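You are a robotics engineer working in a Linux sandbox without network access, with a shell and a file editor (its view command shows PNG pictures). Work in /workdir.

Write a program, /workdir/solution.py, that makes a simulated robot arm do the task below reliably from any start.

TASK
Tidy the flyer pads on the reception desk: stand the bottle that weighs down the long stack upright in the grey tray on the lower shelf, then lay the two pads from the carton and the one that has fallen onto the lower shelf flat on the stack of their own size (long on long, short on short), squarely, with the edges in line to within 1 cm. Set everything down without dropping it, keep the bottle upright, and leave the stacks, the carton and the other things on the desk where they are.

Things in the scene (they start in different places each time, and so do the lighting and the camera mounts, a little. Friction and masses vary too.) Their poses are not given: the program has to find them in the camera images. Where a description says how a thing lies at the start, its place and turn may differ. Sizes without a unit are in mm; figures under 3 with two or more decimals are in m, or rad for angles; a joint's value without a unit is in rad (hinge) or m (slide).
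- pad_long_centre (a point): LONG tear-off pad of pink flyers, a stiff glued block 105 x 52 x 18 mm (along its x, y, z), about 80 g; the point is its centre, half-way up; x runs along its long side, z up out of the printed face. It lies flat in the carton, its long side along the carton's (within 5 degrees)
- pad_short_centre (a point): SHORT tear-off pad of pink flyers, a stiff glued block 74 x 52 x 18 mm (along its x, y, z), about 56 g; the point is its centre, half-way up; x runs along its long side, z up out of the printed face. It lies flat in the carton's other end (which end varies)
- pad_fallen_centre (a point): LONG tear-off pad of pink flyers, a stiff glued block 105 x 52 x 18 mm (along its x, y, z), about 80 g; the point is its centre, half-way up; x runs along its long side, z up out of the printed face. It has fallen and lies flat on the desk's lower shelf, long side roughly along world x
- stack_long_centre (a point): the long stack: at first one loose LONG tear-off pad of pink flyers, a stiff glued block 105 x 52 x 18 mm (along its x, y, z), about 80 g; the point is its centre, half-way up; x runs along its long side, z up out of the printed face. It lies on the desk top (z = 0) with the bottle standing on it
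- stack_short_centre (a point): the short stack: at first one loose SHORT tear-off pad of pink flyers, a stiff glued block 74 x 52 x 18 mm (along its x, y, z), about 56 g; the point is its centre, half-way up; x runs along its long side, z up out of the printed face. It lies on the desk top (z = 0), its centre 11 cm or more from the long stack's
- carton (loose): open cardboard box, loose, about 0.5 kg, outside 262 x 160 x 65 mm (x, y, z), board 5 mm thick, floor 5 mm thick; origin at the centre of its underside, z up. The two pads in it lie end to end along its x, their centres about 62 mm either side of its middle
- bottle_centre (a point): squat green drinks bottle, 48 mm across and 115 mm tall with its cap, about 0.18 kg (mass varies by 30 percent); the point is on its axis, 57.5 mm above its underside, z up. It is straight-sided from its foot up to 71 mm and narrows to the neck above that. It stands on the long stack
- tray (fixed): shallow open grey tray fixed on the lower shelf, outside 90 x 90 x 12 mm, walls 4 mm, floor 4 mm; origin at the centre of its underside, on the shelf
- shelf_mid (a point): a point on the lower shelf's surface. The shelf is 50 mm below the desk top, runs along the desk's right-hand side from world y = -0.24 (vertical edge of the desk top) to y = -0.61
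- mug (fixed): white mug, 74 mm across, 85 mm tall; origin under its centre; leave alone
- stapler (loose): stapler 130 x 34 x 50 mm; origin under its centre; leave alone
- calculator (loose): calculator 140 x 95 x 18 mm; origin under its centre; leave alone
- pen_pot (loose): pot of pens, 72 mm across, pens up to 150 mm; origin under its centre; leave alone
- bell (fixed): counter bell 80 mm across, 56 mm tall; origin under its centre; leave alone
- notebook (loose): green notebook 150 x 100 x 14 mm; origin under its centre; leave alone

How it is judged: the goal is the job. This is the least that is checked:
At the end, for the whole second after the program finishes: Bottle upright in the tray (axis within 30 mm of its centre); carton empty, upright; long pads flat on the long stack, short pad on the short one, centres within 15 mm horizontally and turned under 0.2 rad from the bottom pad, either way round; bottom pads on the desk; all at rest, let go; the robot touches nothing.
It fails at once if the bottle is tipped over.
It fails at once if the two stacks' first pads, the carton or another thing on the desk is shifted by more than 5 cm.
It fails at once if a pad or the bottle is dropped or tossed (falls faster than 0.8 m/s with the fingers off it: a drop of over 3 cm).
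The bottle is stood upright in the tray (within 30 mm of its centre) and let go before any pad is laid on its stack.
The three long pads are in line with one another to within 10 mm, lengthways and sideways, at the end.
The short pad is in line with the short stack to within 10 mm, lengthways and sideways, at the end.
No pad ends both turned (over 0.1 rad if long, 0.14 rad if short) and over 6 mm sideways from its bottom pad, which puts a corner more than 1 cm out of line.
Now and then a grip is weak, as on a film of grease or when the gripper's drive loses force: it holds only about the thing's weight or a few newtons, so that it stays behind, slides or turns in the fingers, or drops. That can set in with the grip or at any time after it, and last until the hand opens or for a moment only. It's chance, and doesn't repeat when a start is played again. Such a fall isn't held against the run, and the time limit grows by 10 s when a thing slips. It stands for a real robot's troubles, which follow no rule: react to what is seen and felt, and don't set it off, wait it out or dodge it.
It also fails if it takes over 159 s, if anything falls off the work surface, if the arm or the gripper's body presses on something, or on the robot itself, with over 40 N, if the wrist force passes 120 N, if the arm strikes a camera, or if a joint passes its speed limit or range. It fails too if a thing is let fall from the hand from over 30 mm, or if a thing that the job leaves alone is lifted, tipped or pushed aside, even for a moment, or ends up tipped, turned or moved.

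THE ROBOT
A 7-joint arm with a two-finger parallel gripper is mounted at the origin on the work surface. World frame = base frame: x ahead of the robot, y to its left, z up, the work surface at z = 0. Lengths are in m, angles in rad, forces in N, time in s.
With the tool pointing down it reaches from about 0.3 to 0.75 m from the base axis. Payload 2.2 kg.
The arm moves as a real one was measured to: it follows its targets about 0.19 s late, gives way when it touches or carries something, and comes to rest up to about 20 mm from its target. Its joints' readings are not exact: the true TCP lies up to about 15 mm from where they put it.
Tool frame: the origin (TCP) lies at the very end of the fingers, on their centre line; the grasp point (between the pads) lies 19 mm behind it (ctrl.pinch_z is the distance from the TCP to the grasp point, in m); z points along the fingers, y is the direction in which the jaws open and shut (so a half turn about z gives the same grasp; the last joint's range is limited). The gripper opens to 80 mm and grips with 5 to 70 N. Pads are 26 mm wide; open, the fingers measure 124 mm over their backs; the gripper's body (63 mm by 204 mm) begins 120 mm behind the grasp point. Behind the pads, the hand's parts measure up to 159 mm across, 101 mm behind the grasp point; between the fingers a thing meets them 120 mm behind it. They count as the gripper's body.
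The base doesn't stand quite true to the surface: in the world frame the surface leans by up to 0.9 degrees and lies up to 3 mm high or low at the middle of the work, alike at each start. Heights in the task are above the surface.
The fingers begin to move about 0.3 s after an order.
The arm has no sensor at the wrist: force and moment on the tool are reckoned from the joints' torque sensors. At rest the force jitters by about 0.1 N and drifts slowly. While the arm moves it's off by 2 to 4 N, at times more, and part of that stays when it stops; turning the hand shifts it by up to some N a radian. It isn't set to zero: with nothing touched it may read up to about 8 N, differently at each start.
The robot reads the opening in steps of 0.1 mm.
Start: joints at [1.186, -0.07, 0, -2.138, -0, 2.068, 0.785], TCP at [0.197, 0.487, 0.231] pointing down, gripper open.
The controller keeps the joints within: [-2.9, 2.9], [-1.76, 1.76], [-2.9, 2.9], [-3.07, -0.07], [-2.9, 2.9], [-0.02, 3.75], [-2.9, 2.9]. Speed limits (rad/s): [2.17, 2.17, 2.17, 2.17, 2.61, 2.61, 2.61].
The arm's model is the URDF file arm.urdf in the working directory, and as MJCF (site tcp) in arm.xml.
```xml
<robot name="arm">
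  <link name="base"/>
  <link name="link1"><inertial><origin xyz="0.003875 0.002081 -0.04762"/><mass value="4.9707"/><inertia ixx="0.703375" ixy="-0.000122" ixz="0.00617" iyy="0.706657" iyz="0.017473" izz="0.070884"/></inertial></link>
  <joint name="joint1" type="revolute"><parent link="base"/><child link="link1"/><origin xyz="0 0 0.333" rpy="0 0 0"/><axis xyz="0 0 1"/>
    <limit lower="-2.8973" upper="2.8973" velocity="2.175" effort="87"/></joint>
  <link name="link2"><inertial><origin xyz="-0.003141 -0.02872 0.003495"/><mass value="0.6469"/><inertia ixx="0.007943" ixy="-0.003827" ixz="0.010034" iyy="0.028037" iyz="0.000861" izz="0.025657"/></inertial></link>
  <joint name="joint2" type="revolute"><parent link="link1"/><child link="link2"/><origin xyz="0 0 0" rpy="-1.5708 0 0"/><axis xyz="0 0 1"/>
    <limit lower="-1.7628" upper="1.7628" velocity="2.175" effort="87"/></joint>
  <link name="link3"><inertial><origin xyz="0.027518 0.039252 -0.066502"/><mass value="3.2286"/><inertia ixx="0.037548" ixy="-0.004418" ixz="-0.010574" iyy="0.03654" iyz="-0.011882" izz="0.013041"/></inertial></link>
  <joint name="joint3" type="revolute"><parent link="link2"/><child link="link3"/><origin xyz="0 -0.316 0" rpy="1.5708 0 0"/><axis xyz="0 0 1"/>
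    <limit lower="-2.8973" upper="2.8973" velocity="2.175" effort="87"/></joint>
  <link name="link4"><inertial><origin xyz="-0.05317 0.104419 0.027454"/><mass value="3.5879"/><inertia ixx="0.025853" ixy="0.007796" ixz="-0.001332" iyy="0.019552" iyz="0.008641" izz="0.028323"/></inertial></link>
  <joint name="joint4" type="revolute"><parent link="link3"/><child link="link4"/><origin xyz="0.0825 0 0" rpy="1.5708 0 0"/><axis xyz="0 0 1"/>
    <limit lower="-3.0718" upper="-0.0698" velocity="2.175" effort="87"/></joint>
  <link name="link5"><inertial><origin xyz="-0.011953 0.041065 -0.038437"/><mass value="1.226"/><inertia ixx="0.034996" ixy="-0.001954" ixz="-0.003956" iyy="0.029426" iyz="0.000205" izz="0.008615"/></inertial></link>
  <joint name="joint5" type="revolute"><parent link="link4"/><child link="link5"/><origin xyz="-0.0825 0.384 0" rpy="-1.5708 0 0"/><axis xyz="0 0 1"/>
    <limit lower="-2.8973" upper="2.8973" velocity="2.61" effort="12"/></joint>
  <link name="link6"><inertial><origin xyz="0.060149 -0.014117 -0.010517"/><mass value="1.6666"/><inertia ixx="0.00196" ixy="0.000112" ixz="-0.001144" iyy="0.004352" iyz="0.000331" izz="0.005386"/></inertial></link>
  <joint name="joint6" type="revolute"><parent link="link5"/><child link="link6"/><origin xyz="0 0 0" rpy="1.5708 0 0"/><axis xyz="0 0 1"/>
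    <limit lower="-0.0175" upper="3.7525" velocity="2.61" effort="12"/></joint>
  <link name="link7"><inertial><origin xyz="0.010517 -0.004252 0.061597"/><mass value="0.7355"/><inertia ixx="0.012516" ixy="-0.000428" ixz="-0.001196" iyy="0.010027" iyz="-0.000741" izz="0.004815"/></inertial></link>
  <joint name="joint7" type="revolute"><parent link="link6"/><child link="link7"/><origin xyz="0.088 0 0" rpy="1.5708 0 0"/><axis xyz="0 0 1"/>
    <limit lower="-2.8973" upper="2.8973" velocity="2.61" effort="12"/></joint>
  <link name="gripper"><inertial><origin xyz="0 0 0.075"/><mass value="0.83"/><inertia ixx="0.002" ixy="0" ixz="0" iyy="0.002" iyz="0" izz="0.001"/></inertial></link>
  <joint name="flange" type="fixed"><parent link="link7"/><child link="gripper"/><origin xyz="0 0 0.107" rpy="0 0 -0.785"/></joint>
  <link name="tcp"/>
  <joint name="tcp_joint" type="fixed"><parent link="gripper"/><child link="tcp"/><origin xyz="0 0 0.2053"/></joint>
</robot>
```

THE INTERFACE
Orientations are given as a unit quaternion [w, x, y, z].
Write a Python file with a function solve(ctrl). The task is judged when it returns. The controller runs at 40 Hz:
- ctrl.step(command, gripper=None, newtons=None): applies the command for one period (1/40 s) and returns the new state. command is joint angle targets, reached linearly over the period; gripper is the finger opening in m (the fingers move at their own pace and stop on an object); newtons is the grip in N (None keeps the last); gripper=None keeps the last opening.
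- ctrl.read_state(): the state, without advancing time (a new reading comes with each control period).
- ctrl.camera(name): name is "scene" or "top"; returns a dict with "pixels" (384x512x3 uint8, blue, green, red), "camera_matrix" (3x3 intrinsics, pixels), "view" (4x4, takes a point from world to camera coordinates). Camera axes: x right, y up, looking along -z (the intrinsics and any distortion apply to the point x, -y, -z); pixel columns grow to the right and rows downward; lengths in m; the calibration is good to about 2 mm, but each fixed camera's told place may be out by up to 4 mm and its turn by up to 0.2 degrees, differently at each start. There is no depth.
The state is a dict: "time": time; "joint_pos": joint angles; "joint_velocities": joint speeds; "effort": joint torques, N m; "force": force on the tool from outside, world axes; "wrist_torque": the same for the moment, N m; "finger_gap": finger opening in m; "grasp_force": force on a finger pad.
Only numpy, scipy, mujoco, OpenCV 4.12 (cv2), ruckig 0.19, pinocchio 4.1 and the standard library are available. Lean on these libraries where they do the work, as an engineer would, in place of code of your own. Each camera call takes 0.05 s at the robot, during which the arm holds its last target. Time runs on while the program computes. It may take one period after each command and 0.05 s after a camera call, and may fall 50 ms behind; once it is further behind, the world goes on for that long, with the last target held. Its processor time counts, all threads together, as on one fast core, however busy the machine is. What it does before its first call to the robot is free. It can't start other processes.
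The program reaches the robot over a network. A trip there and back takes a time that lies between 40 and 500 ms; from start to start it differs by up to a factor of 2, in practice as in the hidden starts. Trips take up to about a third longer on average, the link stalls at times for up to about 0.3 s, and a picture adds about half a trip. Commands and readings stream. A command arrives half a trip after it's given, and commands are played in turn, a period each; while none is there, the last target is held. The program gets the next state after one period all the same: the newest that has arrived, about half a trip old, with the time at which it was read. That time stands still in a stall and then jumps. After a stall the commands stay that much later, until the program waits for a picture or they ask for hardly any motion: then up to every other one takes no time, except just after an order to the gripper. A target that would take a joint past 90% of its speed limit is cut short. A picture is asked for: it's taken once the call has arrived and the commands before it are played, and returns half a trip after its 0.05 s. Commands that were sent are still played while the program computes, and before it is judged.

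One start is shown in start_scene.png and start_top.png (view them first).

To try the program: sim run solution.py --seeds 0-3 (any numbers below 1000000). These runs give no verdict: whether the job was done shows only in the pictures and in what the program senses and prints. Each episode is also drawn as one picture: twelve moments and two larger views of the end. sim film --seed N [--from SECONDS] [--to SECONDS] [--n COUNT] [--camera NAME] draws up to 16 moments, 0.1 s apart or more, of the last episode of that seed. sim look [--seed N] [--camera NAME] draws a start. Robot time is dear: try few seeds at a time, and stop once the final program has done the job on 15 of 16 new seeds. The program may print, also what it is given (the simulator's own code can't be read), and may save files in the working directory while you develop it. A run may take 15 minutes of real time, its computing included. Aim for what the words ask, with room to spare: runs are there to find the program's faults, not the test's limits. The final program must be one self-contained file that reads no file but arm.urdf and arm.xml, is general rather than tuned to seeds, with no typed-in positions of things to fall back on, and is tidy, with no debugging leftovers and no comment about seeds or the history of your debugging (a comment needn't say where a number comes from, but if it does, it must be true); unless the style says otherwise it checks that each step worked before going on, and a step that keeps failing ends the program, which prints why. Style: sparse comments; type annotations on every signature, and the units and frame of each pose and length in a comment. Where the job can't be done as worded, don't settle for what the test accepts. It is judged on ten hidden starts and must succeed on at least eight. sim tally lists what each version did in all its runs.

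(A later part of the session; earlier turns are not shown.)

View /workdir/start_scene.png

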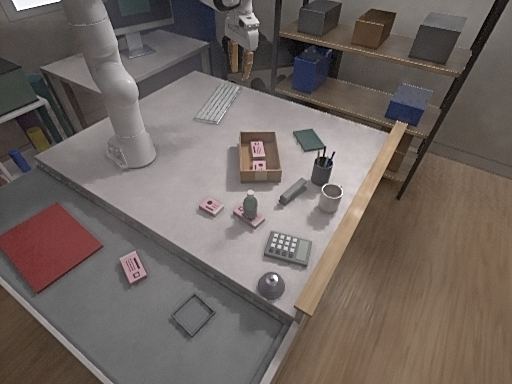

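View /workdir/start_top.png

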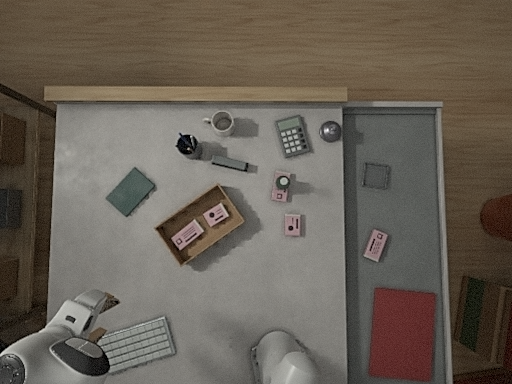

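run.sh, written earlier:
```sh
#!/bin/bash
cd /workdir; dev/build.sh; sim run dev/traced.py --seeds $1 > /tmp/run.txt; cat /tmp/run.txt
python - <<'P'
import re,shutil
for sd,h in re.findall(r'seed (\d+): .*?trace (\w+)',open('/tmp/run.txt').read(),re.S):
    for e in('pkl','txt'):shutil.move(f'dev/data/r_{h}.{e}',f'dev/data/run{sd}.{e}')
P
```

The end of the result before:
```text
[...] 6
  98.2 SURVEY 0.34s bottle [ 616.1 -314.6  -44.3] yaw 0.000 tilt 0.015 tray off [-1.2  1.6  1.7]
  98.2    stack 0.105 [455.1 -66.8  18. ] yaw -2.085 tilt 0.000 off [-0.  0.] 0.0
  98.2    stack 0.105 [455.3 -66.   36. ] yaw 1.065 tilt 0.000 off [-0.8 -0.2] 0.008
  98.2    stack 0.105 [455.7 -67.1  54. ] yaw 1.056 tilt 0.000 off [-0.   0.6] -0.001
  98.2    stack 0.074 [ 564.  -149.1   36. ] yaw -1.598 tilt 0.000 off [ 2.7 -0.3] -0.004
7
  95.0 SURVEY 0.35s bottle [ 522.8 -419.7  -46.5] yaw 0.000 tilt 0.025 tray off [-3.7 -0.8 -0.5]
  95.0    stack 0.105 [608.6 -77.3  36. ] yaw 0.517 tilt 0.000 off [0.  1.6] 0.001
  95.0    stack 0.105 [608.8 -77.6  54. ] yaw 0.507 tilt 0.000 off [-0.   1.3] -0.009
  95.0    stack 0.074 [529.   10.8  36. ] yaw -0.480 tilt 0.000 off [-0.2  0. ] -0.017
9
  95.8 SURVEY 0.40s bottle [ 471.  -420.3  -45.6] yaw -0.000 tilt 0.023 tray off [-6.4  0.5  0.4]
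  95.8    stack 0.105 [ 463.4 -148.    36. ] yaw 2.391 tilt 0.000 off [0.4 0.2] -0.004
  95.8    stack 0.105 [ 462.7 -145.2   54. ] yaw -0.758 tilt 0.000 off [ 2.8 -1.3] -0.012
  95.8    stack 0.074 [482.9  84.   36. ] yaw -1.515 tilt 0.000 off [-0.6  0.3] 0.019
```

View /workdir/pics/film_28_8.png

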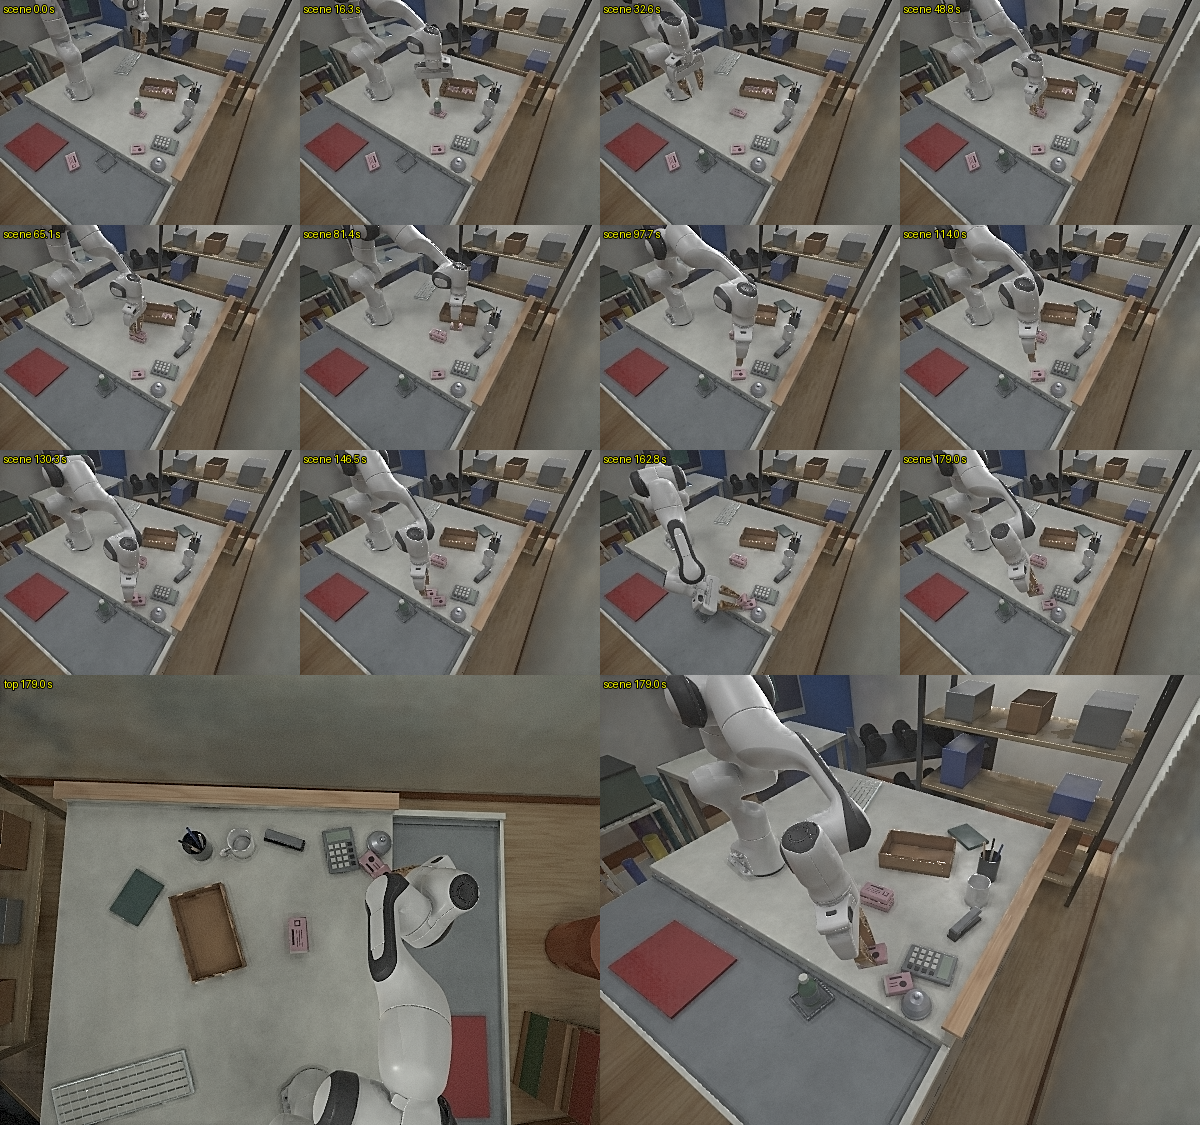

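```bash
cd /workdir; grep -e calib -e 'fingers [N[]' dev/data/run8.txt | head -24; for s in 2 3 4 5 6 7 9; do echo == $s;  grep -e 'fingers [N[]' -e 'held' -e 'touch off' dev/data/run$s.txt | sed -e 's/held pad.*vs exp/pad/; s/held bottle.*tilt/bottle tilt/; s/touch off/T/; s/F \[.*//; s/  */ /g' | cut -d' ' -f3- | tr '\n' '|'; echo; grep calib dev/data/run$s.txt | tail -1; tail -1 dev/data/run$s.txt; done; python dev/show.py pad 8
```

View /tmp/a.png

```text
   7.7 fingers [ 0.77 -0.38]
   7.7    calib 0.00s [-0.1  0. ]
  10.2    calib 0.01s [-0.1  0.1  0.1]
  13.1 fingers [ 1.41 -0.53]
  13.1    calib 0.01s [ 0.8 -0.8 -0.2 -0.8  0.4]
  16.2 fingers [-1.31 -0.96]
  16.2    calib 0.01s [-0.  -1.5 -0.1 -0.6  0.1  1.1  1. ]
  36.9 fingers None
  39.6    calib 0.00s [-0.  -1.5 -0.1 -0.6  0.1  1.1  1.   0. ]
  55.3 fingers None
  58.0    calib 0.01s [-0.  -1.5  0.2 -0.6  0.1  1.2  1.  -0.  -0.2]
  74.8 fingers None
  77.5    calib 0.01s [-0.1 -1.5  0.  -0.6  0.   1.2  1.2 -0.7 -0.1  0.6]
 104.1 fingers None
 119.9 fingers None
 145.3 fingers None
 148.0    calib 0.01s [-0.2 -1.6 -0.2 -0.5  0.   1.2  1.3 -0.6 -0.4  0.4  0.7]
 175.4 fingers [0.19 0.62]
 175.4    calib 0.02s [-0.1 -1.2 -0.2 -0.5  0.5  1.5  1.6 -0.5 -0.4  0.4  0.5 -0.3 -0.8]
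== 2
fingers [ 0.96 -1.43]|T [ 0.7 -1.1 1.7] |fingers [ 1.58 -1. ]|fingers [0.03 0.35]|bottle tilt 0.015 vs exp [-1.6 -0.7 2.1]|bottle tilt 0.032 vs exp [ 0.3 3.8 -1.5]|T [ 0.6 -1.8 2.2] |fingers [-0.03 -0.65]|T [-0.4 -1.5 1.8] |pad [ 2.1 -2.3 -0. ] -0.017 score 0.87 off [-2.4 2.1]|T [ 0.6 -0.1 -0.6] |pad [ 0.7 -0.8 0. ] 0.003 score 0.85 off [-1.4 0.5]|fingers [-0.24 1.14]|T [ 0.8 0. -2.2] |pad [ 1.5 -2.7 0. ] -0.009 score 0.72 off [-1.8 2.7]|T [ 0.4 -0.1 -0. ] |pad [ 2.1 -1.2 0. ] -0.002 score 0.79 off [-2.9 0.6]|fingers [ 0.34 -0.67]|T [0.4 0.5 1.1] |pad [ 0. -1.6 0. ] -0.011 score 0.97 off [ 0.1 -2.1]|T [ 0.2 -0.5 -0. ] |pad [ 0.6 -0.5 0. ] -0.013 score 0.97 off [ 1.1 -0.7]|
  83.1    calib 0.02s [ 0.1 -0.9 -0.8 -0.6  0.2 -0.1  0.   0.5  0.8  0.4  0.6 -2.2 -0.6 -0.7  1.1  0.5]
  96.4 corr [ 0.0031  0.0026  0.004  -0.0068  0.003  -0.0031 -0.      0.0021  0.0024  0.0027 -0.0017 -0.0014  0.0023]
== 3
fingers [-0.66 -0.86]|T [ 1. 0.2 -0.6] |fingers [ 2.62 -0.98]|fingers [0.45 0.49]|bottle tilt 0.021 vs exp [-0.5 -0.3 0.2]|bottle tilt 0.016 vs exp [ 1.2 0.9 -5.4]|T [ 0.8 -1.7 -1.6] |fingers [ 0.15 -0.76]|T [ 0.1 -1. 2.7] |pad [ 0.5 -0.7 0. ] -0.006 score 0.63 off [-0.7 -0.6]|T [ 0.2 -0.4 -0. ] |pad [ 0.4 -1.2 0. ] 0.001 score 0.53 off [-0.6 -1.6]|fingers [0.09 0.16]|T [-0.3 0.9 1.9] |pad [ 1.9 1. -0. ] -0.0 score 0.75 off [ 1.2 -0.9]|T [ 0.3 -0.2 -0.3] |pad [ 0.6 -1.3 0. ] -0.011 score 0.65 off [-0.5 -2. ]|fingers [-0.34 0.16]|T [-0.1 0.7 1.6] |pad [ 1.4 -4.7 0. ] -0.02 score 0.95 off [ 5.3 -1.4]|T [ 0.2 -0.1 5. ] |pad [-2.6 3.4 -0. ] -0.0 score 0.95 off [-4. -0.4]|T [0.4 0.1 0.6] |pad [0. 0. 0.] -0.011 score 0.96 off [0.2 0.7]|
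  79.5    calib 0.01s [ 0.3 -0.9 -1.6  0.1 -0.1 -0.4 -0.7 -0.   1.   0.2 -0.3  0.3 -0.2  0.5 -0.1  0.7]
  96.2 corr [ 0.0036  0.0073  0.0055 -0.0043  0.0012 -0.0001 -0.     -0.0007  0.0001  0.005  -0.004   0.0011  0.0026]
== 4
fingers [-0.38 -1.84]|T [ 0.5 -1.1 4. ] |fingers [ 1.29 -0.71]|fingers [-0.07 0.14]|bottle tilt 0.023 vs exp [-0.5 -0. 4. ]|bottle tilt 0.087 vs exp [ 2. 2.5 -23.8]|T [ 0.8 -2.2 4.1] |fingers [-0.45 0.25]|T [-0.3 -1.5 2. ] |held pad NONE|pad [0. 0. 0.] 0.0 score 0.09 off [-0.4 0.2]|T [ 0.4 -0.4 -1.1] |pad [0.8 0.5 0. ] -0.004 score 0.43 off [ 0.5 -1.1]|fingers [0. 1.1]|T [ 1. -0.5 -1.7] |held pad NONE|pad [0. 0. 0.] 0.0 score 0.35 off [-0.3 0.2]|T [ 0.7 -0.2 -0.1] |held pad NONE|pad [0. 0. 0.] 0.0 score 0.07 off [ 0.4 -0.9]|fingers [-0.52 1.64]|T [ 1. -0.2 -2.4] |pad [ 0.6 -1.7 0. ] -0.006 score 0.95 off [-2.6 0.2]|T [ 0.4 -0.7 2.9] |pad [-1.3 1.3 -0. ] -0.018 score 0.97 off [0.8 0.6]|
  87.4    calib 0.03s [-0.4  0.2 -0.3 -0.9  1.1 -0.6  0.7  1.2 -0.5  0.5 -0.  -1.1 -0.   1.  -3.5 -1.2]
 101.8 corr [ 0.0032  0.0042  0.0007 -0.0085  0.0021 -0.008  -0.      0.0012  0.0006  0.0032  0.0007 -0.0035  0.0024]
== 5
fingers [ 0.12 -1.19]|T [ 0.8 -1. 0.5] |fingers [ 1.47 -1.57]|fingers [0.19 0.9 ]|bottle tilt 0.011 vs exp [-1.5 -1.7 -0.2]|bottle tilt 0.035 vs exp [-1.2 -0.2 -4.5]|T [ 1.7 -2.1 1.5] |fingers [ 0.31 -0.43]|T [-0.2 -1.7 3. ] |pad [ 0.8 1.3 -0. ] -0.008 score 0.59 off [-0.9 0.1]|T [ 0.3 -0.2 1.1] |pad [-0.1 -0.3 -0. ] 0.008 score 0.63 off [0.3 0.4]|fingers [ 0.5 -5.57]|T [0.9 0.8 9. ] |pad [-1.3 -6.3 0. ] -0.036 score 0.86 off [6.4 1. ]|T [ 0.9 -0.5 1.4] |pad [-0.6 -0.1 -0. ] 0.002 score 0.88 off [ 0.1 -0.2]|fingers [-0.28 2.81]|T [ 0.3 0.2 -0.1] |pad [-1.8 -5.7 0. ] -0.001 score 0.74 off [5.7 3.2]|T [ 0.4 -0.2 1.4] |pad [-0.7 -0.5 -0. ] -0.012 score 0.63 off [0.1 0.7]|
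  79.5    calib 0.01s [ 0.6 -1.1 -1.2  0.2  1.1 -0.3 -1.1  0.   0.6  0.7 -0.9 13.6  0.2  0.3 -4.9 -0.1]
  92.6 corr [ 0.0019  0.0029  0.0072 -0.004   0.002  -0.0017 -0.     -0.0014  0.0016  0.0023  0.0015 -0.002   0.0014]
== 6
fingers [-1.22 -0.27]|T [ 1. 0.1 -2.2] |fingers [ 3.86 -2.01]|fingers [0.08 0.25]|bottle tilt 0.007 vs exp [-1.2 -0.2 2.4]|bottle tilt 0.044 vs exp [-0.7 1.1 1.9]|T [ 1.9 -1.4 2.9] |fingers [ 0.13 -0.65]|T [ 0.5 -0.5 2.5] |pad [-0.2 -0.8 0. ] -0.008 score 0.63 off [ 1.3 -0.2]|T [ 0.4 -0.2 0.4] |pad [ 0. -1. -0.] -0.004 score 0.70 off [0.8 1. ]|fingers None|T [0.3 0.8 3.3] |pad [-1.7 -3.5 0. ] -0.008 score 0.62 off [4.2 0.1]|T [ 1.1 -0.5 0.2] |pad [0.3 0.4 0. ] -0.005 score 0.54 off [-1. 1.2]|fingers [-0.67 0.65]|T [ 0.6 -0.2 -0.1] |pad [-0.6 -1.4 0. ] 0.001 score 0.97 off [-2.3 0.8]|T [ 0.1 -0.3 2.7] |pad [-1.3 2.2 -0. ] 0.006 score 0.96 off [1.8 0.9]|
  83.2    calib 0.01s [-0.4 -0.8 -1.8 -0.6  0.1 -0.2  0.   0.3  0.3  0.3  0.2  1.1 -1.  -0. ]
  98.2 corr [ 0.0043  0.0063  0.0045 -0.0081  0.0015 -0.0023  0.      0.0018 -0.0022  0.0057 -0.0023 -0.0004  0.0031]
== 7
fingers [-0.33 -1. ]|T [ 0.9 -0.3 0.7] |fingers [ 2.29 -1.51]|fingers [0.04 0.85]|bottle tilt 0.008 vs exp [-1.5 0.4 0.5]|bottle tilt 0.045 vs exp [-0.7 1.8 -3.8]|T [ 0.7 -1.9 -1.4] |fingers None|T [-0.3 -1.3 -0.6] |pad [-0. -0.2 0. ] 0.003 score 0.48 off [-0.6 -0.4]|T [-0. -0.4 2. ] |pad [-0.7 0.6 -0. ] 0.004 score 0.35 off [-0.4 0.5]|fingers None|T [-0. 0.5 1.8] |pad [ 0.9 0.7 -0. ] -0.0 score 0.50 off [0.4 0.4]|T [ 0.4 -0.2 1.4] |pad [-0.6 0.2 -0. ] -0.01 score 0.47 off [-0.2 0.8]|fingers None|T [0.3 0.2 1.4] |pad [ 2. -3. 0.] -0.014 score 0.89 off [ 2.9 -2.4]|T [ 0.2 -0.2 0.1] |pad [-0. -0.2 -0. ] 0.013 score 0.94 off [ 0.3 -0.2]|
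  81.9    calib 0.02s [ 0.3 -1.  -1.1 -0.5  0.7  0.2 -0.4 -0.  -0.2  0.5]
  95.0 corr [ 0.0024  0.004   0.0048 -0.0071  0.0022 -0.0028 -0.      0.001  -0.0007  0.004  -0.0064  0.      0.0018]
== 9
fingers [-0.11 -0.96]|T [ 0.9 -0.7 0.6] |fingers [ 2.78 -2.05]|fingers [0.47 0.41]|bottle tilt 0.019 vs exp [-1.3 -0.9 -0.9]|bottle tilt 0.184 vs exp [-1.7 1.2 -4.4]|T [ 0.9 -2.3 2.1] |fingers None|T [-0.1 0.6 0. ] |pad [ 1.9 -4. -0. ] -0.003 score 0.84 off [-4.1 2.1]|T [ 1.5 -1.1 2.8] |pad [-1.2 0.9 -0. ] -0.001 score 0.88 off [-0.4 -0. ]|fingers [0.05 0.21]|T [-0.2 -1.2 3.8] |pad [ 1.6 -1.1 0. ] -0.014 score 0.83 off [-1.7 0.5]|T [ 0.3 -0.7 -0.5] |pad [ 1.6 -1.8 0. ] -0.001 score 0.78 off [-2.9 0.6]|T [ 1.3 -0.7 1.6] |pad [-2.3 2.7 -0. ] -0.006 score 0.81 off [ 1.9 -0.9]|fingers None|T [-0.6 1.3 1. ] |pad [-0.5 0.4 -0. ] 0.003 score 0.78 off [ 0.2 -0.9]|T [ 0.4 -0.1 0. ] |pad [ 0.8 -0.5 0. ] -0.001 score 0.94 off [0.7 1.2]|
  81.9    calib 0.01s [ 0.4 -1.2 -1.2  0.3  1.  -0.7  0.1 -0.4 -0.2 -0.3  0.7  0.4]
  95.8 corr [ 0.0021  0.0045  0.0041 -0.0052  0.0031 -0.0023 -0.      0.0009  0.0038  0.004   0.0004  0.0001  0.0015]
```

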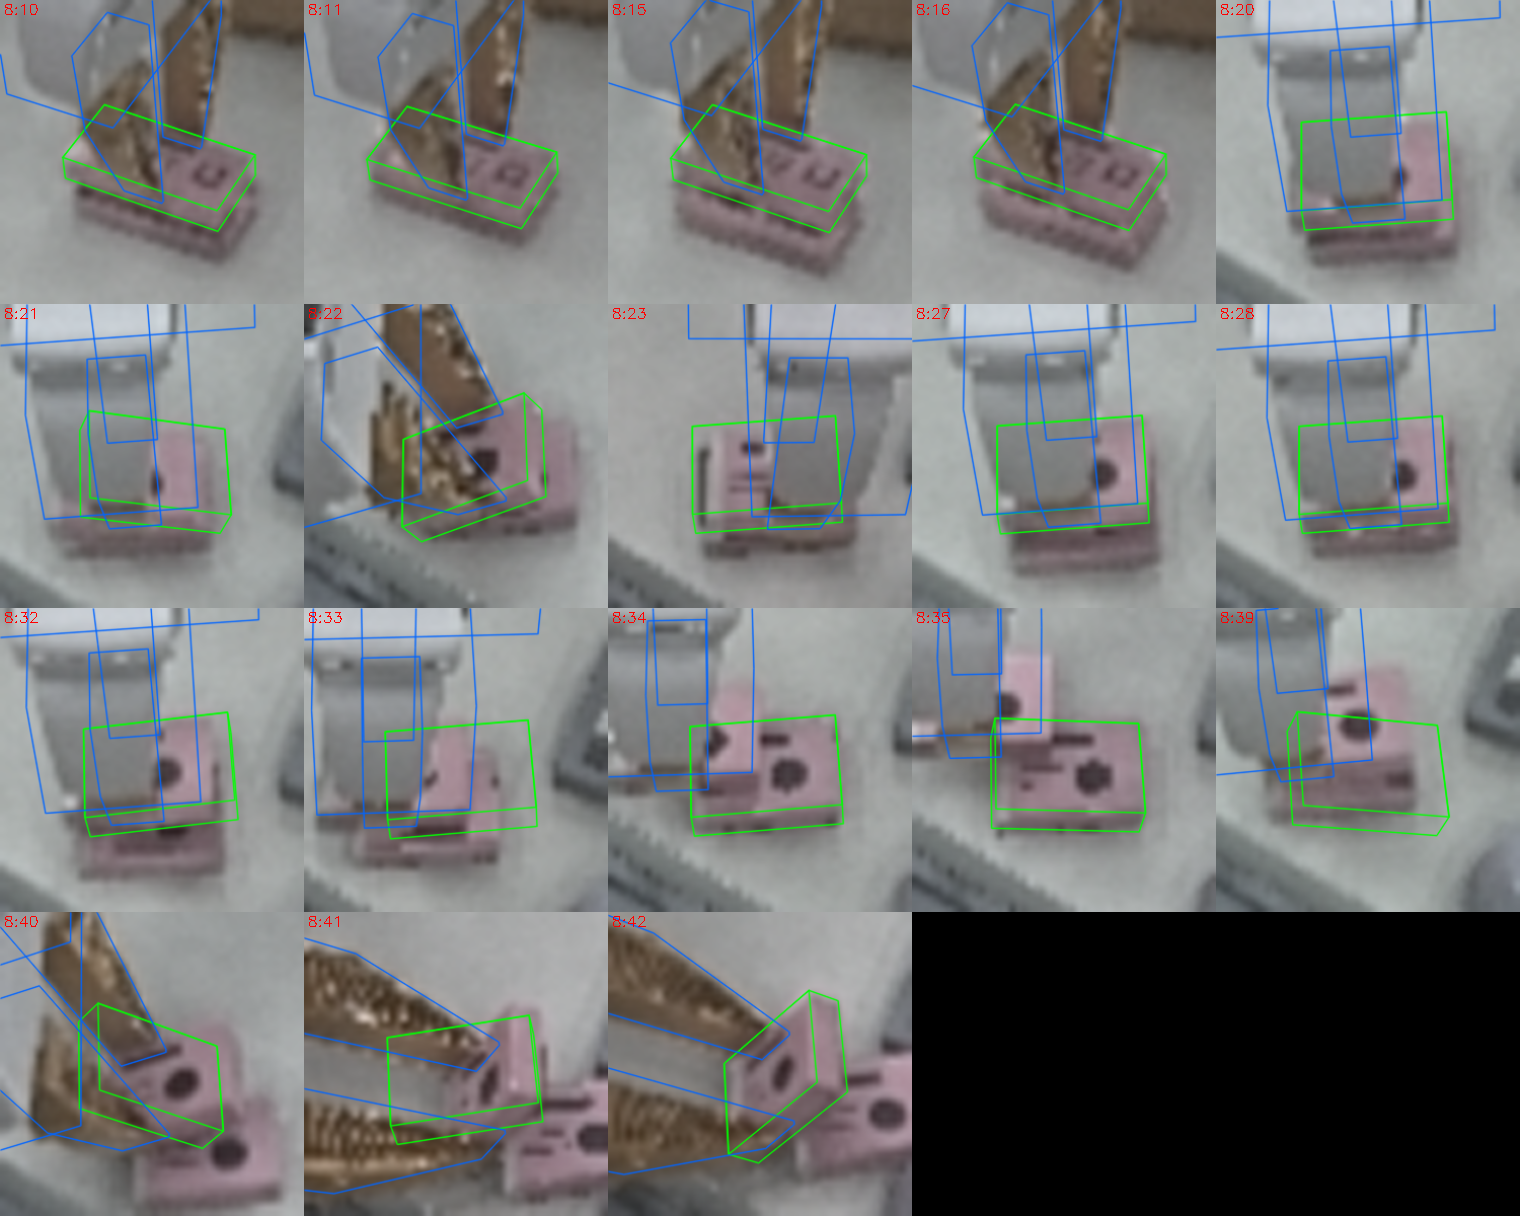

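```bash
cd /workdir; cat > dev/ed.py <<'E'
def edit(fn,*pairs):
    fn='dev/src/'+fn if '/' not in fn else fn;s=open(fn).read()
    for a,b in pairs:
        assert a in s,(fn,a);s=s.replace(a,b)
    open(fn,'w').write(s)
def between(fn,a,b,new):
    fn='dev/src/'+fn;s=open(fn).read();i=s.index(a);j=s.index(b,i) if b else len(s);open(fn,'w').write(s[:i]+new+s[j:])
E
python - <<'E'
import sys;sys.path.insert(0,'dev');from ed import *
between('b_vision.py','    def clear_of(','    def blobs','''    def clear_of(self, solids: Sequence[Array]) -> Array:
        return self.camera.clear_of(solids)

''')
edit('b_vision.py',('''

class Picture:''','''
    def clear_of(self, solids: Sequence[Array]) -> Array:
        """An image that is 1 where none of the convex solids would show, else 0."""
        mask = np.ones(IMAGE_SHAPE, np.uint8)
        for solid in solids:
            hull = cv2.convexHull(np.round(self.project(solid)).astype(np.int32))
            cv2.fillConvexPoly(mask, hull, 0)
        return cv2.erode(mask, cv2.getStructuringElement(cv2.MORPH_CROSS, (3, 3)))


class Picture:'''),("MAP_STEP = 0.002 ","IMAGE_SHAPE = (384, 512)\nMAP_STEP = 0.002 "))
between('d_find.py','def find_held_pad','def find_held_bottle','''def share_in_view(camera: Camera, pad: Pad, hidden: list[Array]) -> float:
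    """How much of the printed face the camera would see past the hidden solids."""
    face = 1 - camera.clear_of([pad.solid()[1::2]])
    return float(np.sum(face * camera.clear_of(hidden)) / np.sum(face))


def find_held_pad(scene: Picture, expected: Pad, hidden: list[Array],
                  below: Sequence[Pad] = ()) -> Pose | None:
    """The pad in the fingers, at its expected height.

    In the air it may have swung about the jaws' axis; on the pads `below` it lies flat.
    """
    if share_in_view(scene.camera, expected, hidden) < 0.35:
        return None
    clear = scene.clear_of(hidden)
    score, pose = match_print(scene, clear, expected.length, [expected.pose], 0.01)
    if not below:
        swung = [expected.pose * twist([0, 0, 0, 0, pitch, 0]) for pitch in np.arange(-8, 9) * 0.15]
        far_score, far_pose = match_print(scene, clear, expected.length, swung, 0.02)
        if far_score > max(score + 0.12, 0.65):
            score, pose = far_score, far_pose
    if score < 0.45:
        return None
    fitted = fit_pad([(scene, clear)], Pad(expected.length, pose),
                     {X: 0.005, Y: 0.005, YAW: 0.02, PITCH: 0.02 if below else 0.1}, below)
    return fitted if spacing(fitted, pose) < 0.005 else None


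''')
edit('b_vision.py',("in_view: float = 0.4)","in_view: float = 0.35)"))
between('e_arm.py','    def handier',None,'''    def handier(self, pose: Pose, grip: Pose = Pose.Identity()) -> Pose:
        """The pose or its half turn, whichever suits the last joint better.

        `pose` is that of a thing held at `grip` in the tool frame; by default the tool's own.
        """
        now = self.kinematics.tool(self.planned)
        swing = np.arctan2(*pose.translation[1::-1]) - np.arctan2(*now.translation[1::-1])

        def cost(option: Pose) -> float:
            turn = (yaw_of(option * grip.inverse()) - yaw_of(now) + np.pi) % (2 * np.pi) - np.pi
            last_joint = abs(self.planned[6] + swing - turn)
            return abs(turn) + 0.3 * last_joint + 10 * (last_joint > 2.5)

        return min((pose, pose * HALF_TURN), key=cost)


''')
edit('e_arm.py',('loss="soft_l1", f_scale=2, ftol','loss="cauchy", f_scale=4, ftol'))
between('f_job.py','    def look_at_held_pad','    def recover','''    def viewing_pose(self, stack: Stack, grip: Pose) -> Pose:
        """The tool above the stack, turned no more than the scene camera needs to see the pad."""
        arm, options = self.arm, []
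        for turn in (0.0, 0.3, -0.3, 0.6, -0.6, 0.9, -0.9):
            pose = arm.handier(stack.next_pose() * flat_pose(0, 0, 0, turn), grip)
            tool = at_height(pose * grip.inverse(), CARRY_Z)
            share = share_in_view(self.cameras["scene"], Pad(stack.length, tool * grip),
                                  hand_solids(tool, arm.gap))
            options.append((min(share, 0.6) - 0.1 * abs(turn), tool))
        return max(options, key=lambda option: option[0])[1]

    def carry_pad(self, goal: Pose) -> None:
        """Lift the pad and take it to `goal` (the tool's pose), keeping it off the bottle."""
        lifted = at_height(self.arm.tool, CARRY_Z)
        legs = [(lifted, STEADY), (goal, 0.35)]
        start, way = lifted.translation[:2], (goal.translation - lifted.translation)[:2]
        share = (self.bottle.translation[:2] - start) @ way / (way @ way + 1e-9)
        aside = start + share * way - self.bottle.translation[:2]
        if 0.1 < share < 0.9 and np.linalg.norm(aside) < 0.075:
            bend = self.bottle.translation[:2] + 0.11 * aside / (np.linalg.norm(aside) + 1e-9)
            legs.insert(1, (Pose(lifted.rotation, np.r_[bend, CARRY_Z]), 0.35))
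        self.arm.move(*legs)

    def look_at_held_pad(self, expected: Pad, below: Sequence[Pad] = ()) -> Pose | None:
        arm = self.arm
        scene = self.picture("scene")
        arm.check_grip()
        hidden = hand_solids(arm.tool, arm.gap) + [self.bottle_solid()]
        pose = find_held_pad(scene, expected, hidden, below)
        if pose is not None and tilt_of(pose) < 0.07:
            return levelled(pose, pose.translation[Z])
        return pose

    def lay_pad(self, pad: Pad) -> None:
        arm, stack = self.arm, self.stacks[pad.length]
        grip = self.pick_pad(pad)
        self.carry_pad(self.viewing_pose(stack, grip))
        seen = self.look_at_held_pad(Pad(pad.length, arm.tool * grip))
        seen_from = arm.tool
        if seen is not None:
            grip = seen_from.inverse() * seen
            if tilt_of(seen) > 0.5:
                self.put_aside(grip)
                raise StepFailed("the pad has swung in the fingers")

        goal = arm.handier(stack.next_pose(), grip)
        resting_z = goal.translation[Z] + 0.001
        approach = [(at_height(goal * grip.inverse(), CARRY_Z), STEADY),
                    (shifted(goal, z=0.018) * grip.inverse(), STEADY)]
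        for tries_left in (2, 1, 0):
            arm.touch_down(goal * grip.inverse(), 0.007, approach)
            sunk = (arm.tool * grip).translation[Z] - resting_z
            if not -0.012 < sunk < 0.02:
                raise StepFailed("the pad did not come to rest on the stack")
            # The touch gives the pad's height, which one camera could not.
            if seen is not None and tries_left == 2:
                seen = self.cameras["scene"].slide(seen, seen.translation[Z] - sunk)
                grip = seen_from.inverse() * seen
            pose = at_height(arm.tool * grip, resting_z)
            measured = self.look_at_held_pad(Pad(pad.length, pose), stack.pads)
            pose = pose if measured is None else measured
            if out_of_line(pose, goal, pad.length) < 0.0035 or not tries_left:
                break
            grip = arm.tool.inverse() * pose
            approach = [(shifted(arm.tool, z=0.007), SLOW)]
        self.let_go()

    def put_aside(self, grip: Pose) -> None:
        """Take a pad that has swung to bare desk, and tip the hand to level it as far as is safe."""
        arm = self.arm
        pose = arm.tool * grip
        spot = flat_pose(*self.spot.translation[:2], CARRY_Z, yaw_of(pose))
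        arm.move((pin.SE3.Interpolate(Pose(pose.rotation, spot.translation), spot,
                                      min(1.0, 0.6 / tilt_of(pose))) * grip.inverse(), STEADY))

    def let_go(self) -> None:
        """Open the fingers from a pad, as wide as there is room for."""
        tool, obstacles = self.arm.tool, self.obstacles()
        obstacles = obstacles[obstacles[:, Z] > tool.translation[Z] + 0.004]
        gaps = [gap for gap in (0.072, 0.068, 0.064) if finger_room(tool, gap, obstacles) > 0.004]
        self.arm.release(max(gaps, default=0.060))

''')
edit('f_job.py',('''        slip = self.bottle_slip(grip)
        if tilt_of(slip) > 0.2:
            grip = grip * slip
        arm.touch_down(goal * grip.inverse(), 0.008 - min(slip.translation[Z], 0.0))
''','''        arm.touch_down(goal * grip.inverse(), 0.008, carry)
'''),('''        arm.move((at_height(goal, carry_z) * grip.inverse(), STEADY),
                 (shifted(goal, z=0.035) * grip.inverse(), STEADY))
''','''        carry = [(at_height(goal, carry_z) * grip.inverse(), STEADY),
                 (shifted(goal, z=0.035) * grip.inverse(), STEADY)]
'''),('''        arm.move((at_height(grasp, TRAVEL_Z), FAST), (at_height(grasp, 0.11 + floor), FAST))
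        self.sight_fingers(self.picture("scene"))
        approach = [(at_height(grasp, 0.11 + floor), STEADY),
                    (grasp * flat_pose(0, 0, -PAD_HEIGHT), STEADY)]
''','''        approach = [(at_height(grasp, TRAVEL_Z - 0.03), FAST)]
        # The carton has the fingers' colour, so a look above it is only for when things go wrong.
        if floor != BOARD or self.failures:
            approach.append((at_height(grasp, floor + 0.12), FAST))
            arm.move(*approach)
            self.sight_fingers(self.picture("scene"), 2.5)
            del approach[0]
        approach.append((grasp * flat_pose(0, 0, -PAD_HEIGHT), STEADY))
'''),('''    def sight_fingers(self, scene: Picture) -> bool:
        """Correct the kinematics from where the fingers are in the picture."""
        seen = find_fingers(scene, self.arm.tool, self.arm.gap, self.solids())
        if seen is not None:
            pixel = scene.camera.project(seen.translation)
            self.arm.kinematics.observe(
                self.arm.joints, lambda tool: (scene.camera.project(tool.translation) - pixel) / 0.4)
        return seen is not None
''','''    def sight_fingers(self, scene: Picture, doubt: float) -> bool:
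        """Correct the kinematics from the fingers, if seen within `doubt` pixels of their place."""
        arm, camera = self.arm, scene.camera
        seen = find_fingers(scene, arm.tool, arm.gap, self.solids())
        if seen is None:
            return False
        pixel = camera.project(seen.translation)
        if np.linalg.norm(pixel - camera.project(arm.tool.translation)) > doubt:
            return False
        arm.kinematics.observe(arm.joints,
                               lambda tool: (camera.project(tool.translation) - pixel) / 0.4)
        return True
'''),('if not self.sight_fingers(self.picture("scene")):','if not self.sight_fingers(self.picture("scene"), 9.0):'),
('''0.06), FAST))
        self.sight_fingers(self.picture("scene"))''','''0.06), FAST))
        self.sight_fingers(self.picture("scene"), 8.0)'''),('''(over, STEADY))
        self.sight_fingers(self.picture("scene"))''','''(over, STEADY))
        self.sight_fingers(self.picture("scene"), 3.5)'''),
("self.bottle_start = Pose.Identity()\n","self.bottle_start = self.spot = Pose.Identity()\n        self.failures = 0\n"),
("        self.calibrate_hand(self.bare_spot(top, self.bottle))\n        failures, surveyed = 0, True","        self.spot = self.bare_spot(top, self.bottle)\n        self.calibrate_hand(self.spot)\n        surveyed = True"),
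("                failures += 1","                self.failures += 1"),("if failures == MAX","if self.failures == MAX"),('{failures} steps','{MAX_FAILURES} steps'))
edit('dev/trace.py',("def _hp(r,dt,pic,exp,hid,below):","def _hp(r,dt,pic,exp,hid,below):\n    _p('   vis %.2f'%share_in_view(pic.camera,exp,hid))"))
E
dev/run.sh 8; cat > dev/brief.sh <<'E'
#!/bin/bash
cd /workdir; for s in "$@"; do echo "== $s";  grep -e 'fingers [N[]' -e 'held' -e 'touch off' -e ' vis ' -e '>>>' -e grasp\  dev/data/run$s.txt | sed -e 's/held pad.*tilt/pad tilt/; s/held bottle.*tilt/bottle tilt/; s/touch off/T/; s/F \[.*//; s/grasp .*room/room/; s/vs exp//; s/  */ /g' | cut -d' ' -f3- | tr '\n' '|'; echo; tail -9 dev/data/run$s.txt | grep -e SURVEY -e 'stack 0' | grep -v -e 'off \[ *-\?0\.  *-\?0\.\] 0.0$' | sed 's/.*tilt/tilt/' | tr '\n' '|'; echo; done
E
chmod +x dev/brief.sh; dev/brief.sh 8
```

```text
seed 8: ran (112.12 s, 3.97 s of it while the program computed)
  peaks (forces smoothed over 0.04 s; joint_speed as a share of its limit): {'wrist_N': 15.91, 'joint_speed': 0.61}
  printed:
    The bottle stands in the tray and the pads are stacked.
    trace cdd647
seed 8 drawn, picture: /workdir/pics/film_29_8.png
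1 run
== 8
fingers [ 0.77 -0.39]|T [ 0.6 -1.1 2. ] |fingers [ 1.39 -0.54]|fingers [-1.3 -0.94]|bottle tilt 0.023 [0.2 0.9 1.8]|T [ 1.4 -1.5 -2.2] |room 8.9 gap 0.072 [ 0. 0. -14.]|T [-0.2 0.5 -0. ] |vis 0.36|pad tilt 0.008 [ -7.8 -21.5 0. ] -0.001 score 0.72 off |T [ 0.2 -0.4 0.1] |vis 0.44|held pad NONE|pad tilt 0.001 [0. 0. 0.] 0.0 score 0.14 off [ 0.2 -1.5]|room 12.0 gap 0.076 [ 0. 0. -14.]|fingers [1.58 0.76]|vis 0.74|held pad NONE|pad tilt 0.222 [0. 0. 0.] 0.0 score 0.12 off |T [ 1.8 -0.2 2.3] |vis 0.40|pad tilt 0.011 [ 2.1 -2.7 0. ] -0.002 score 0.87 off [ 3.4 -3.3]|T [1.4 0. 0.7] |vis 0.45|pad tilt 0.007 [-1.4 -0.5 -0. ] 0.01 score 0.84 off [-0.2 -0.5]|room 12.0 gap 0.076 [ 0. 0. -14.]|fingers None|T [-0.5 -1.6 -0.2] |vis 0.66|pad tilt 0.048 [11.4 21.1 -0. ] 0.014 score 0.69 off |T [ 0.2 -0.4 0. ] |vis 0.46|pad tilt 0.002 [ 2.1 -0. 0. ] 0.025 score 0.90 off [ 1.9 -2.9]|room 8.2 gap 0.072 [ 0. 0. -14.]|T [-0.1 0.5 1.9] |vis 0.48|pad tilt 0.037 [ 2.3 -18.6 -1. ] -0.022 score 0.96 off |T [ 0.2 -1.4 1.3] |vis 0.05|held pad NONE|pad tilt 0.001 [0. 0. 0.] 0.0 score 0.00 off [-0.9 -1.1]|>>> The bottle stands in the tray and the pads are stacked.|
tilt 0.005 tray off [ 1.   2.3 -0.2]|tilt 0.000 off [-0.7 -2.3] 0.015|tilt 0.000 off [ 1.3 -2. ] 0.042|tilt 0.000 off [-1.6  1. ] -0.018|
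```

```bash
cd /workdir; python - <<'E'
import sys;sys.path.insert(0,'dev');from ed import *
edit('f_job.py',('''    def look_at_held_pad(self, expected: Pad, below: Sequence[Pad] = ()) -> Pose | None:
        arm = self.arm
        scene = self.picture("scene")
        arm.check_grip()
''','''    def look_at_held_pad(self, length: float, grip: Pose, below: Sequence[Pad] = ()) -> Pose | None:
        """The pose of the pad held at `grip` (tool frame), if the scene camera can make it out."""
        arm = self.arm
        scene = self.picture("scene")
        arm.check_grip()
        expected = Pad(length, arm.tool * grip)
'''),("self.look_at_held_pad(Pad(pad.length, arm.tool * grip))","self.look_at_held_pad(pad.length, grip)"),
('''            pose = at_height(arm.tool * grip, resting_z)
            measured = self.look_at_held_pad(Pad(pad.length, pose), stack.pads)
            pose = pose if measured is None else measured
''','''            grip = arm.tool.inverse() * at_height(arm.tool * grip, resting_z)
            measured = self.look_at_held_pad(pad.length, grip, stack.pads)
            pose = arm.tool * grip if measured is None else measured
'''))
E
dev/run.sh 8,10,11,12 2>&1 | grep -v -e drawn -e printed -e trace; dev/brief.sh 8 10 11 12
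```

```text
seed 8: ran (92.87 s, 3.09 s of it while the program computed)
  peaks (forces smoothed over 0.04 s; joint_speed as a share of its limit): {'wrist_N': 9.62, 'joint_speed': 0.61}
    The bottle stands in the tray and the pads are stacked.
seed 10: ran (93.07 s, 2.04 s of it while the program computed)
  peaks (forces smoothed over 0.04 s; joint_speed as a share of its limit): {'wrist_N': 13.16, 'joint_speed': 0.61}
    The bottle stands in the tray and the pads are stacked.
seed 11: ran (110.99 s, 2.28 s of it while the program computed)
  peaks (forces smoothed over 0.04 s; joint_speed as a share of its limit): {'wrist_N': 14.51, 'joint_speed': 0.62}
    The bottle stands in the tray and the pads are stacked.
seed 12: ran (9.06 s, 1.08 s of it while the program computed)
  peaks (forces smoothed over 0.04 s; joint_speed as a share of its limit): {'wrist_N': 0.57, 'joint_speed': 0.61}
    Stopped: the fingers were not seen
4 run
== 8
fingers [ 0.79 -0.37]|T [ 0.6 -1.1 1.9] |fingers [ 1.36 -0.7 ]|fingers [-0.81 -0.24]|bottle tilt 0.022 [-0.6 -0.4 2.5]|T [ 1.2 -1.9 -1. ] |room 8.9 gap 0.072 [ 0. 0. -14.]|T [ 0.1 0.2 -1.7] |vis 0.64|pad tilt 0.012 [ 3.3 -3.6 0. ] 0.015 score 0.80 off |T [ 0.5 -0.1 0.5] |vis 0.46|pad tilt 0.002 [ 2. -0. 0.] 0.015 score 0.81 off [ 2.4 -1. ]|room 12.0 gap 0.076 [ 0. 0. -14.]|fingers None|T [-0.5 -1.7 -0.4] |vis 0.64|pad tilt 0.022 [ 5.7 -0. -0. ] 0.022 score 0.74 off |T [ 0.3 -0.3 -0. ] |vis 0.45|pad tilt 0.011 [1.7 0.9 0. ] -0.004 score 0.85 off [ 2.8 -0.9]|room 8.1 gap 0.076 [ -0. 2. -14.]|T [-0.2 0.6 1.8] |vis 0.55|pad tilt 0.007 [-0.9 -0.9 0. ] -0.011 score 0.94 off |T [ 0.5 -1.6 2.2] |vis 0.04|held pad NONE|pad tilt 0.003 [0. 0. 0.] 0.0 score 0.00 off [-1.2 -1.2]|>>> The bottle stands in the tray and the pads are stacked.|
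tilt 0.018 tray off [-1.2  0.7  0.3]|tilt 0.000 off [ 1.8 -0.1] -0.03|tilt 0.000 off [ 2.2 -0.4] -0.01|tilt 0.000 off [-1.9  0.2] 0.003|
== 10
fingers [ 0.27 -0.76]|T [ 0.9 -0.9 0.1] |fingers [ 1.89 -1.67]|fingers [-0.7 0.22]|bottle tilt 0.027 [-0. 0.3 4.6]|T [ 1.8 -1.8 3.8] |room 12.0 gap 0.076 [ 0. 0. -14.]|fingers [ 0.33 -0.66]|T [-0.2 -1.2 2.6] |vis 0.56|pad tilt 0.021 [ 3. -0.7 0. ] 0.015 score 0.77 off |T [ 0.4 -0.6 2. ] |vis 0.45|pad tilt 0.001 [-1.1 -1.6 -0. ] -0.012 score 0.54 off [ 2. -0.3]|room 9.2 gap 0.072 [ 0. 0. -14.]|T [0.1 0.2 3.1] |vis 0.55|pad tilt 0.018 [ 3.6 -0.4 -0. ] 0.002 score 0.76 off |T [ 0.4 -0.7 0.8] |vis 0.44|pad tilt 0.015 [-0.4 -1.4 -0. ] -0.003 score 0.69 off [2.4 0.7]|room 8.0 gap 0.068 [ 0. 0. -14.]|T [0.3 0.3 0.4] |vis 0.63|pad tilt 0.079 [ 0.9 -0. 0. ] -0.033 score 0.90 off |T [ 1.5 -0.7 4.7] |vis 0.38|pad tilt 0.008 [0.1 0.7 0. ] 0.016 score 0.95 off [-3.5 0.9]|T [ 0.8 -0.9 1.1] |vis 0.32|held pad NONE|pad tilt 0.004 [0. 0. 0.] 0.0 score 0.94 off [0.8 0.9]|>>> The bottle stands in the tray and the pads are stacked.|
tilt 0.013 tray off [2.2 2.  2.1]|tilt 0.000 off [ 1.4 -1.4] -0.013|tilt 0.000 off [1.8 0. ] -0.012|tilt 0.000 off [0.5 1.4] -0.034|
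== 11
fingers [-2.17 -0.82]|T [0.7 0.6 0.4] |fingers [ 2.32 -0.75]|fingers [0.26 0.3 ]|bottle tilt 0.020 [-1.3 -0.3 2.1]|T [ 1.1 -1.9 0.7] |room 12.0 gap 0.076 [ 0. 0. -14.]|fingers [-0.49 -0.05]|T [-0.3 -1.4 0.8] |vis 0.58|pad tilt 0.081 [-27.4 2.4 -2.7] -0.003 score 0.65 off |T [-0.1 0. 0.8] |vis 0.25|held pad NONE|pad tilt 0.002 [0. 0. 0.] 0.0 score -0.01 off [-0.5 0.5]|room 9.0 gap 0.072 [ 0. 0. -14.]|fingers None|vis 0.57|pad tilt 0.014 [-0.2 1.3 -0. ] 0.002 score 0.65 off |T [ 0.3 -0.4 -0.7] |vis 0.43|pad tilt 0.006 [ 0.1 -1.2 0. ] -0.002 score 0.83 off [0.4 3.4]|T [ 0.4 -0.3 0.9] |vis 0.46|pad tilt 0.008 [0.4 0.2 0. ] 0.007 score 0.88 off [-0.7 0.5]|room 9.8 gap 0.072 [ 0. 0. -14.]|T [-0.1 0.5 1.5] |vis 0.58|pad tilt 0.007 [ 1. 0.3 -0. ] -0.012 score 0.80 off |T [ 0.3 -0.8 -0.4] |vis 0.48|pad tilt 0.010 [ 1.6 -0.3 0. ] 0.013 score 0.86 off [-1.5 2.9]|T [ 0.6 -0.3 0.9] |vis 0.48|pad tilt 0.008 [-0.9 -0.4 -0. ] -0.007 score 0.83 off [0.3 0.1]|room 9.7 gap 0.072 [ 0. 0. -14.]|T [0.1 0.4 1.6] |vis 0.63|pad tilt 0.051 [-0.3 -3. 0. ] -0.01 score 0.92 off |T [ 0. -1. -3.9] |vis 0.63|pad tilt 0.012 [-2.6 2.5 -0. ] -0.012 score 0.91 off [-1.5 0.4]|>>> The bottle stands in the tray and the pads are stacked.|
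tilt 0.027 tray off [-3.6 -0.5  0.1]|tilt 0.000 off [-0.5 -0.8] -0.005|tilt 0.000 off [ 0.7 -0.8] -0.018|tilt 0.000 off [-0.5  0.6] -0.028|
== 12
fingers None|>>> Stopped: the fingers were not seen|
tilt 0.019 tray off [ 14.5 186.9  63.2]|
```

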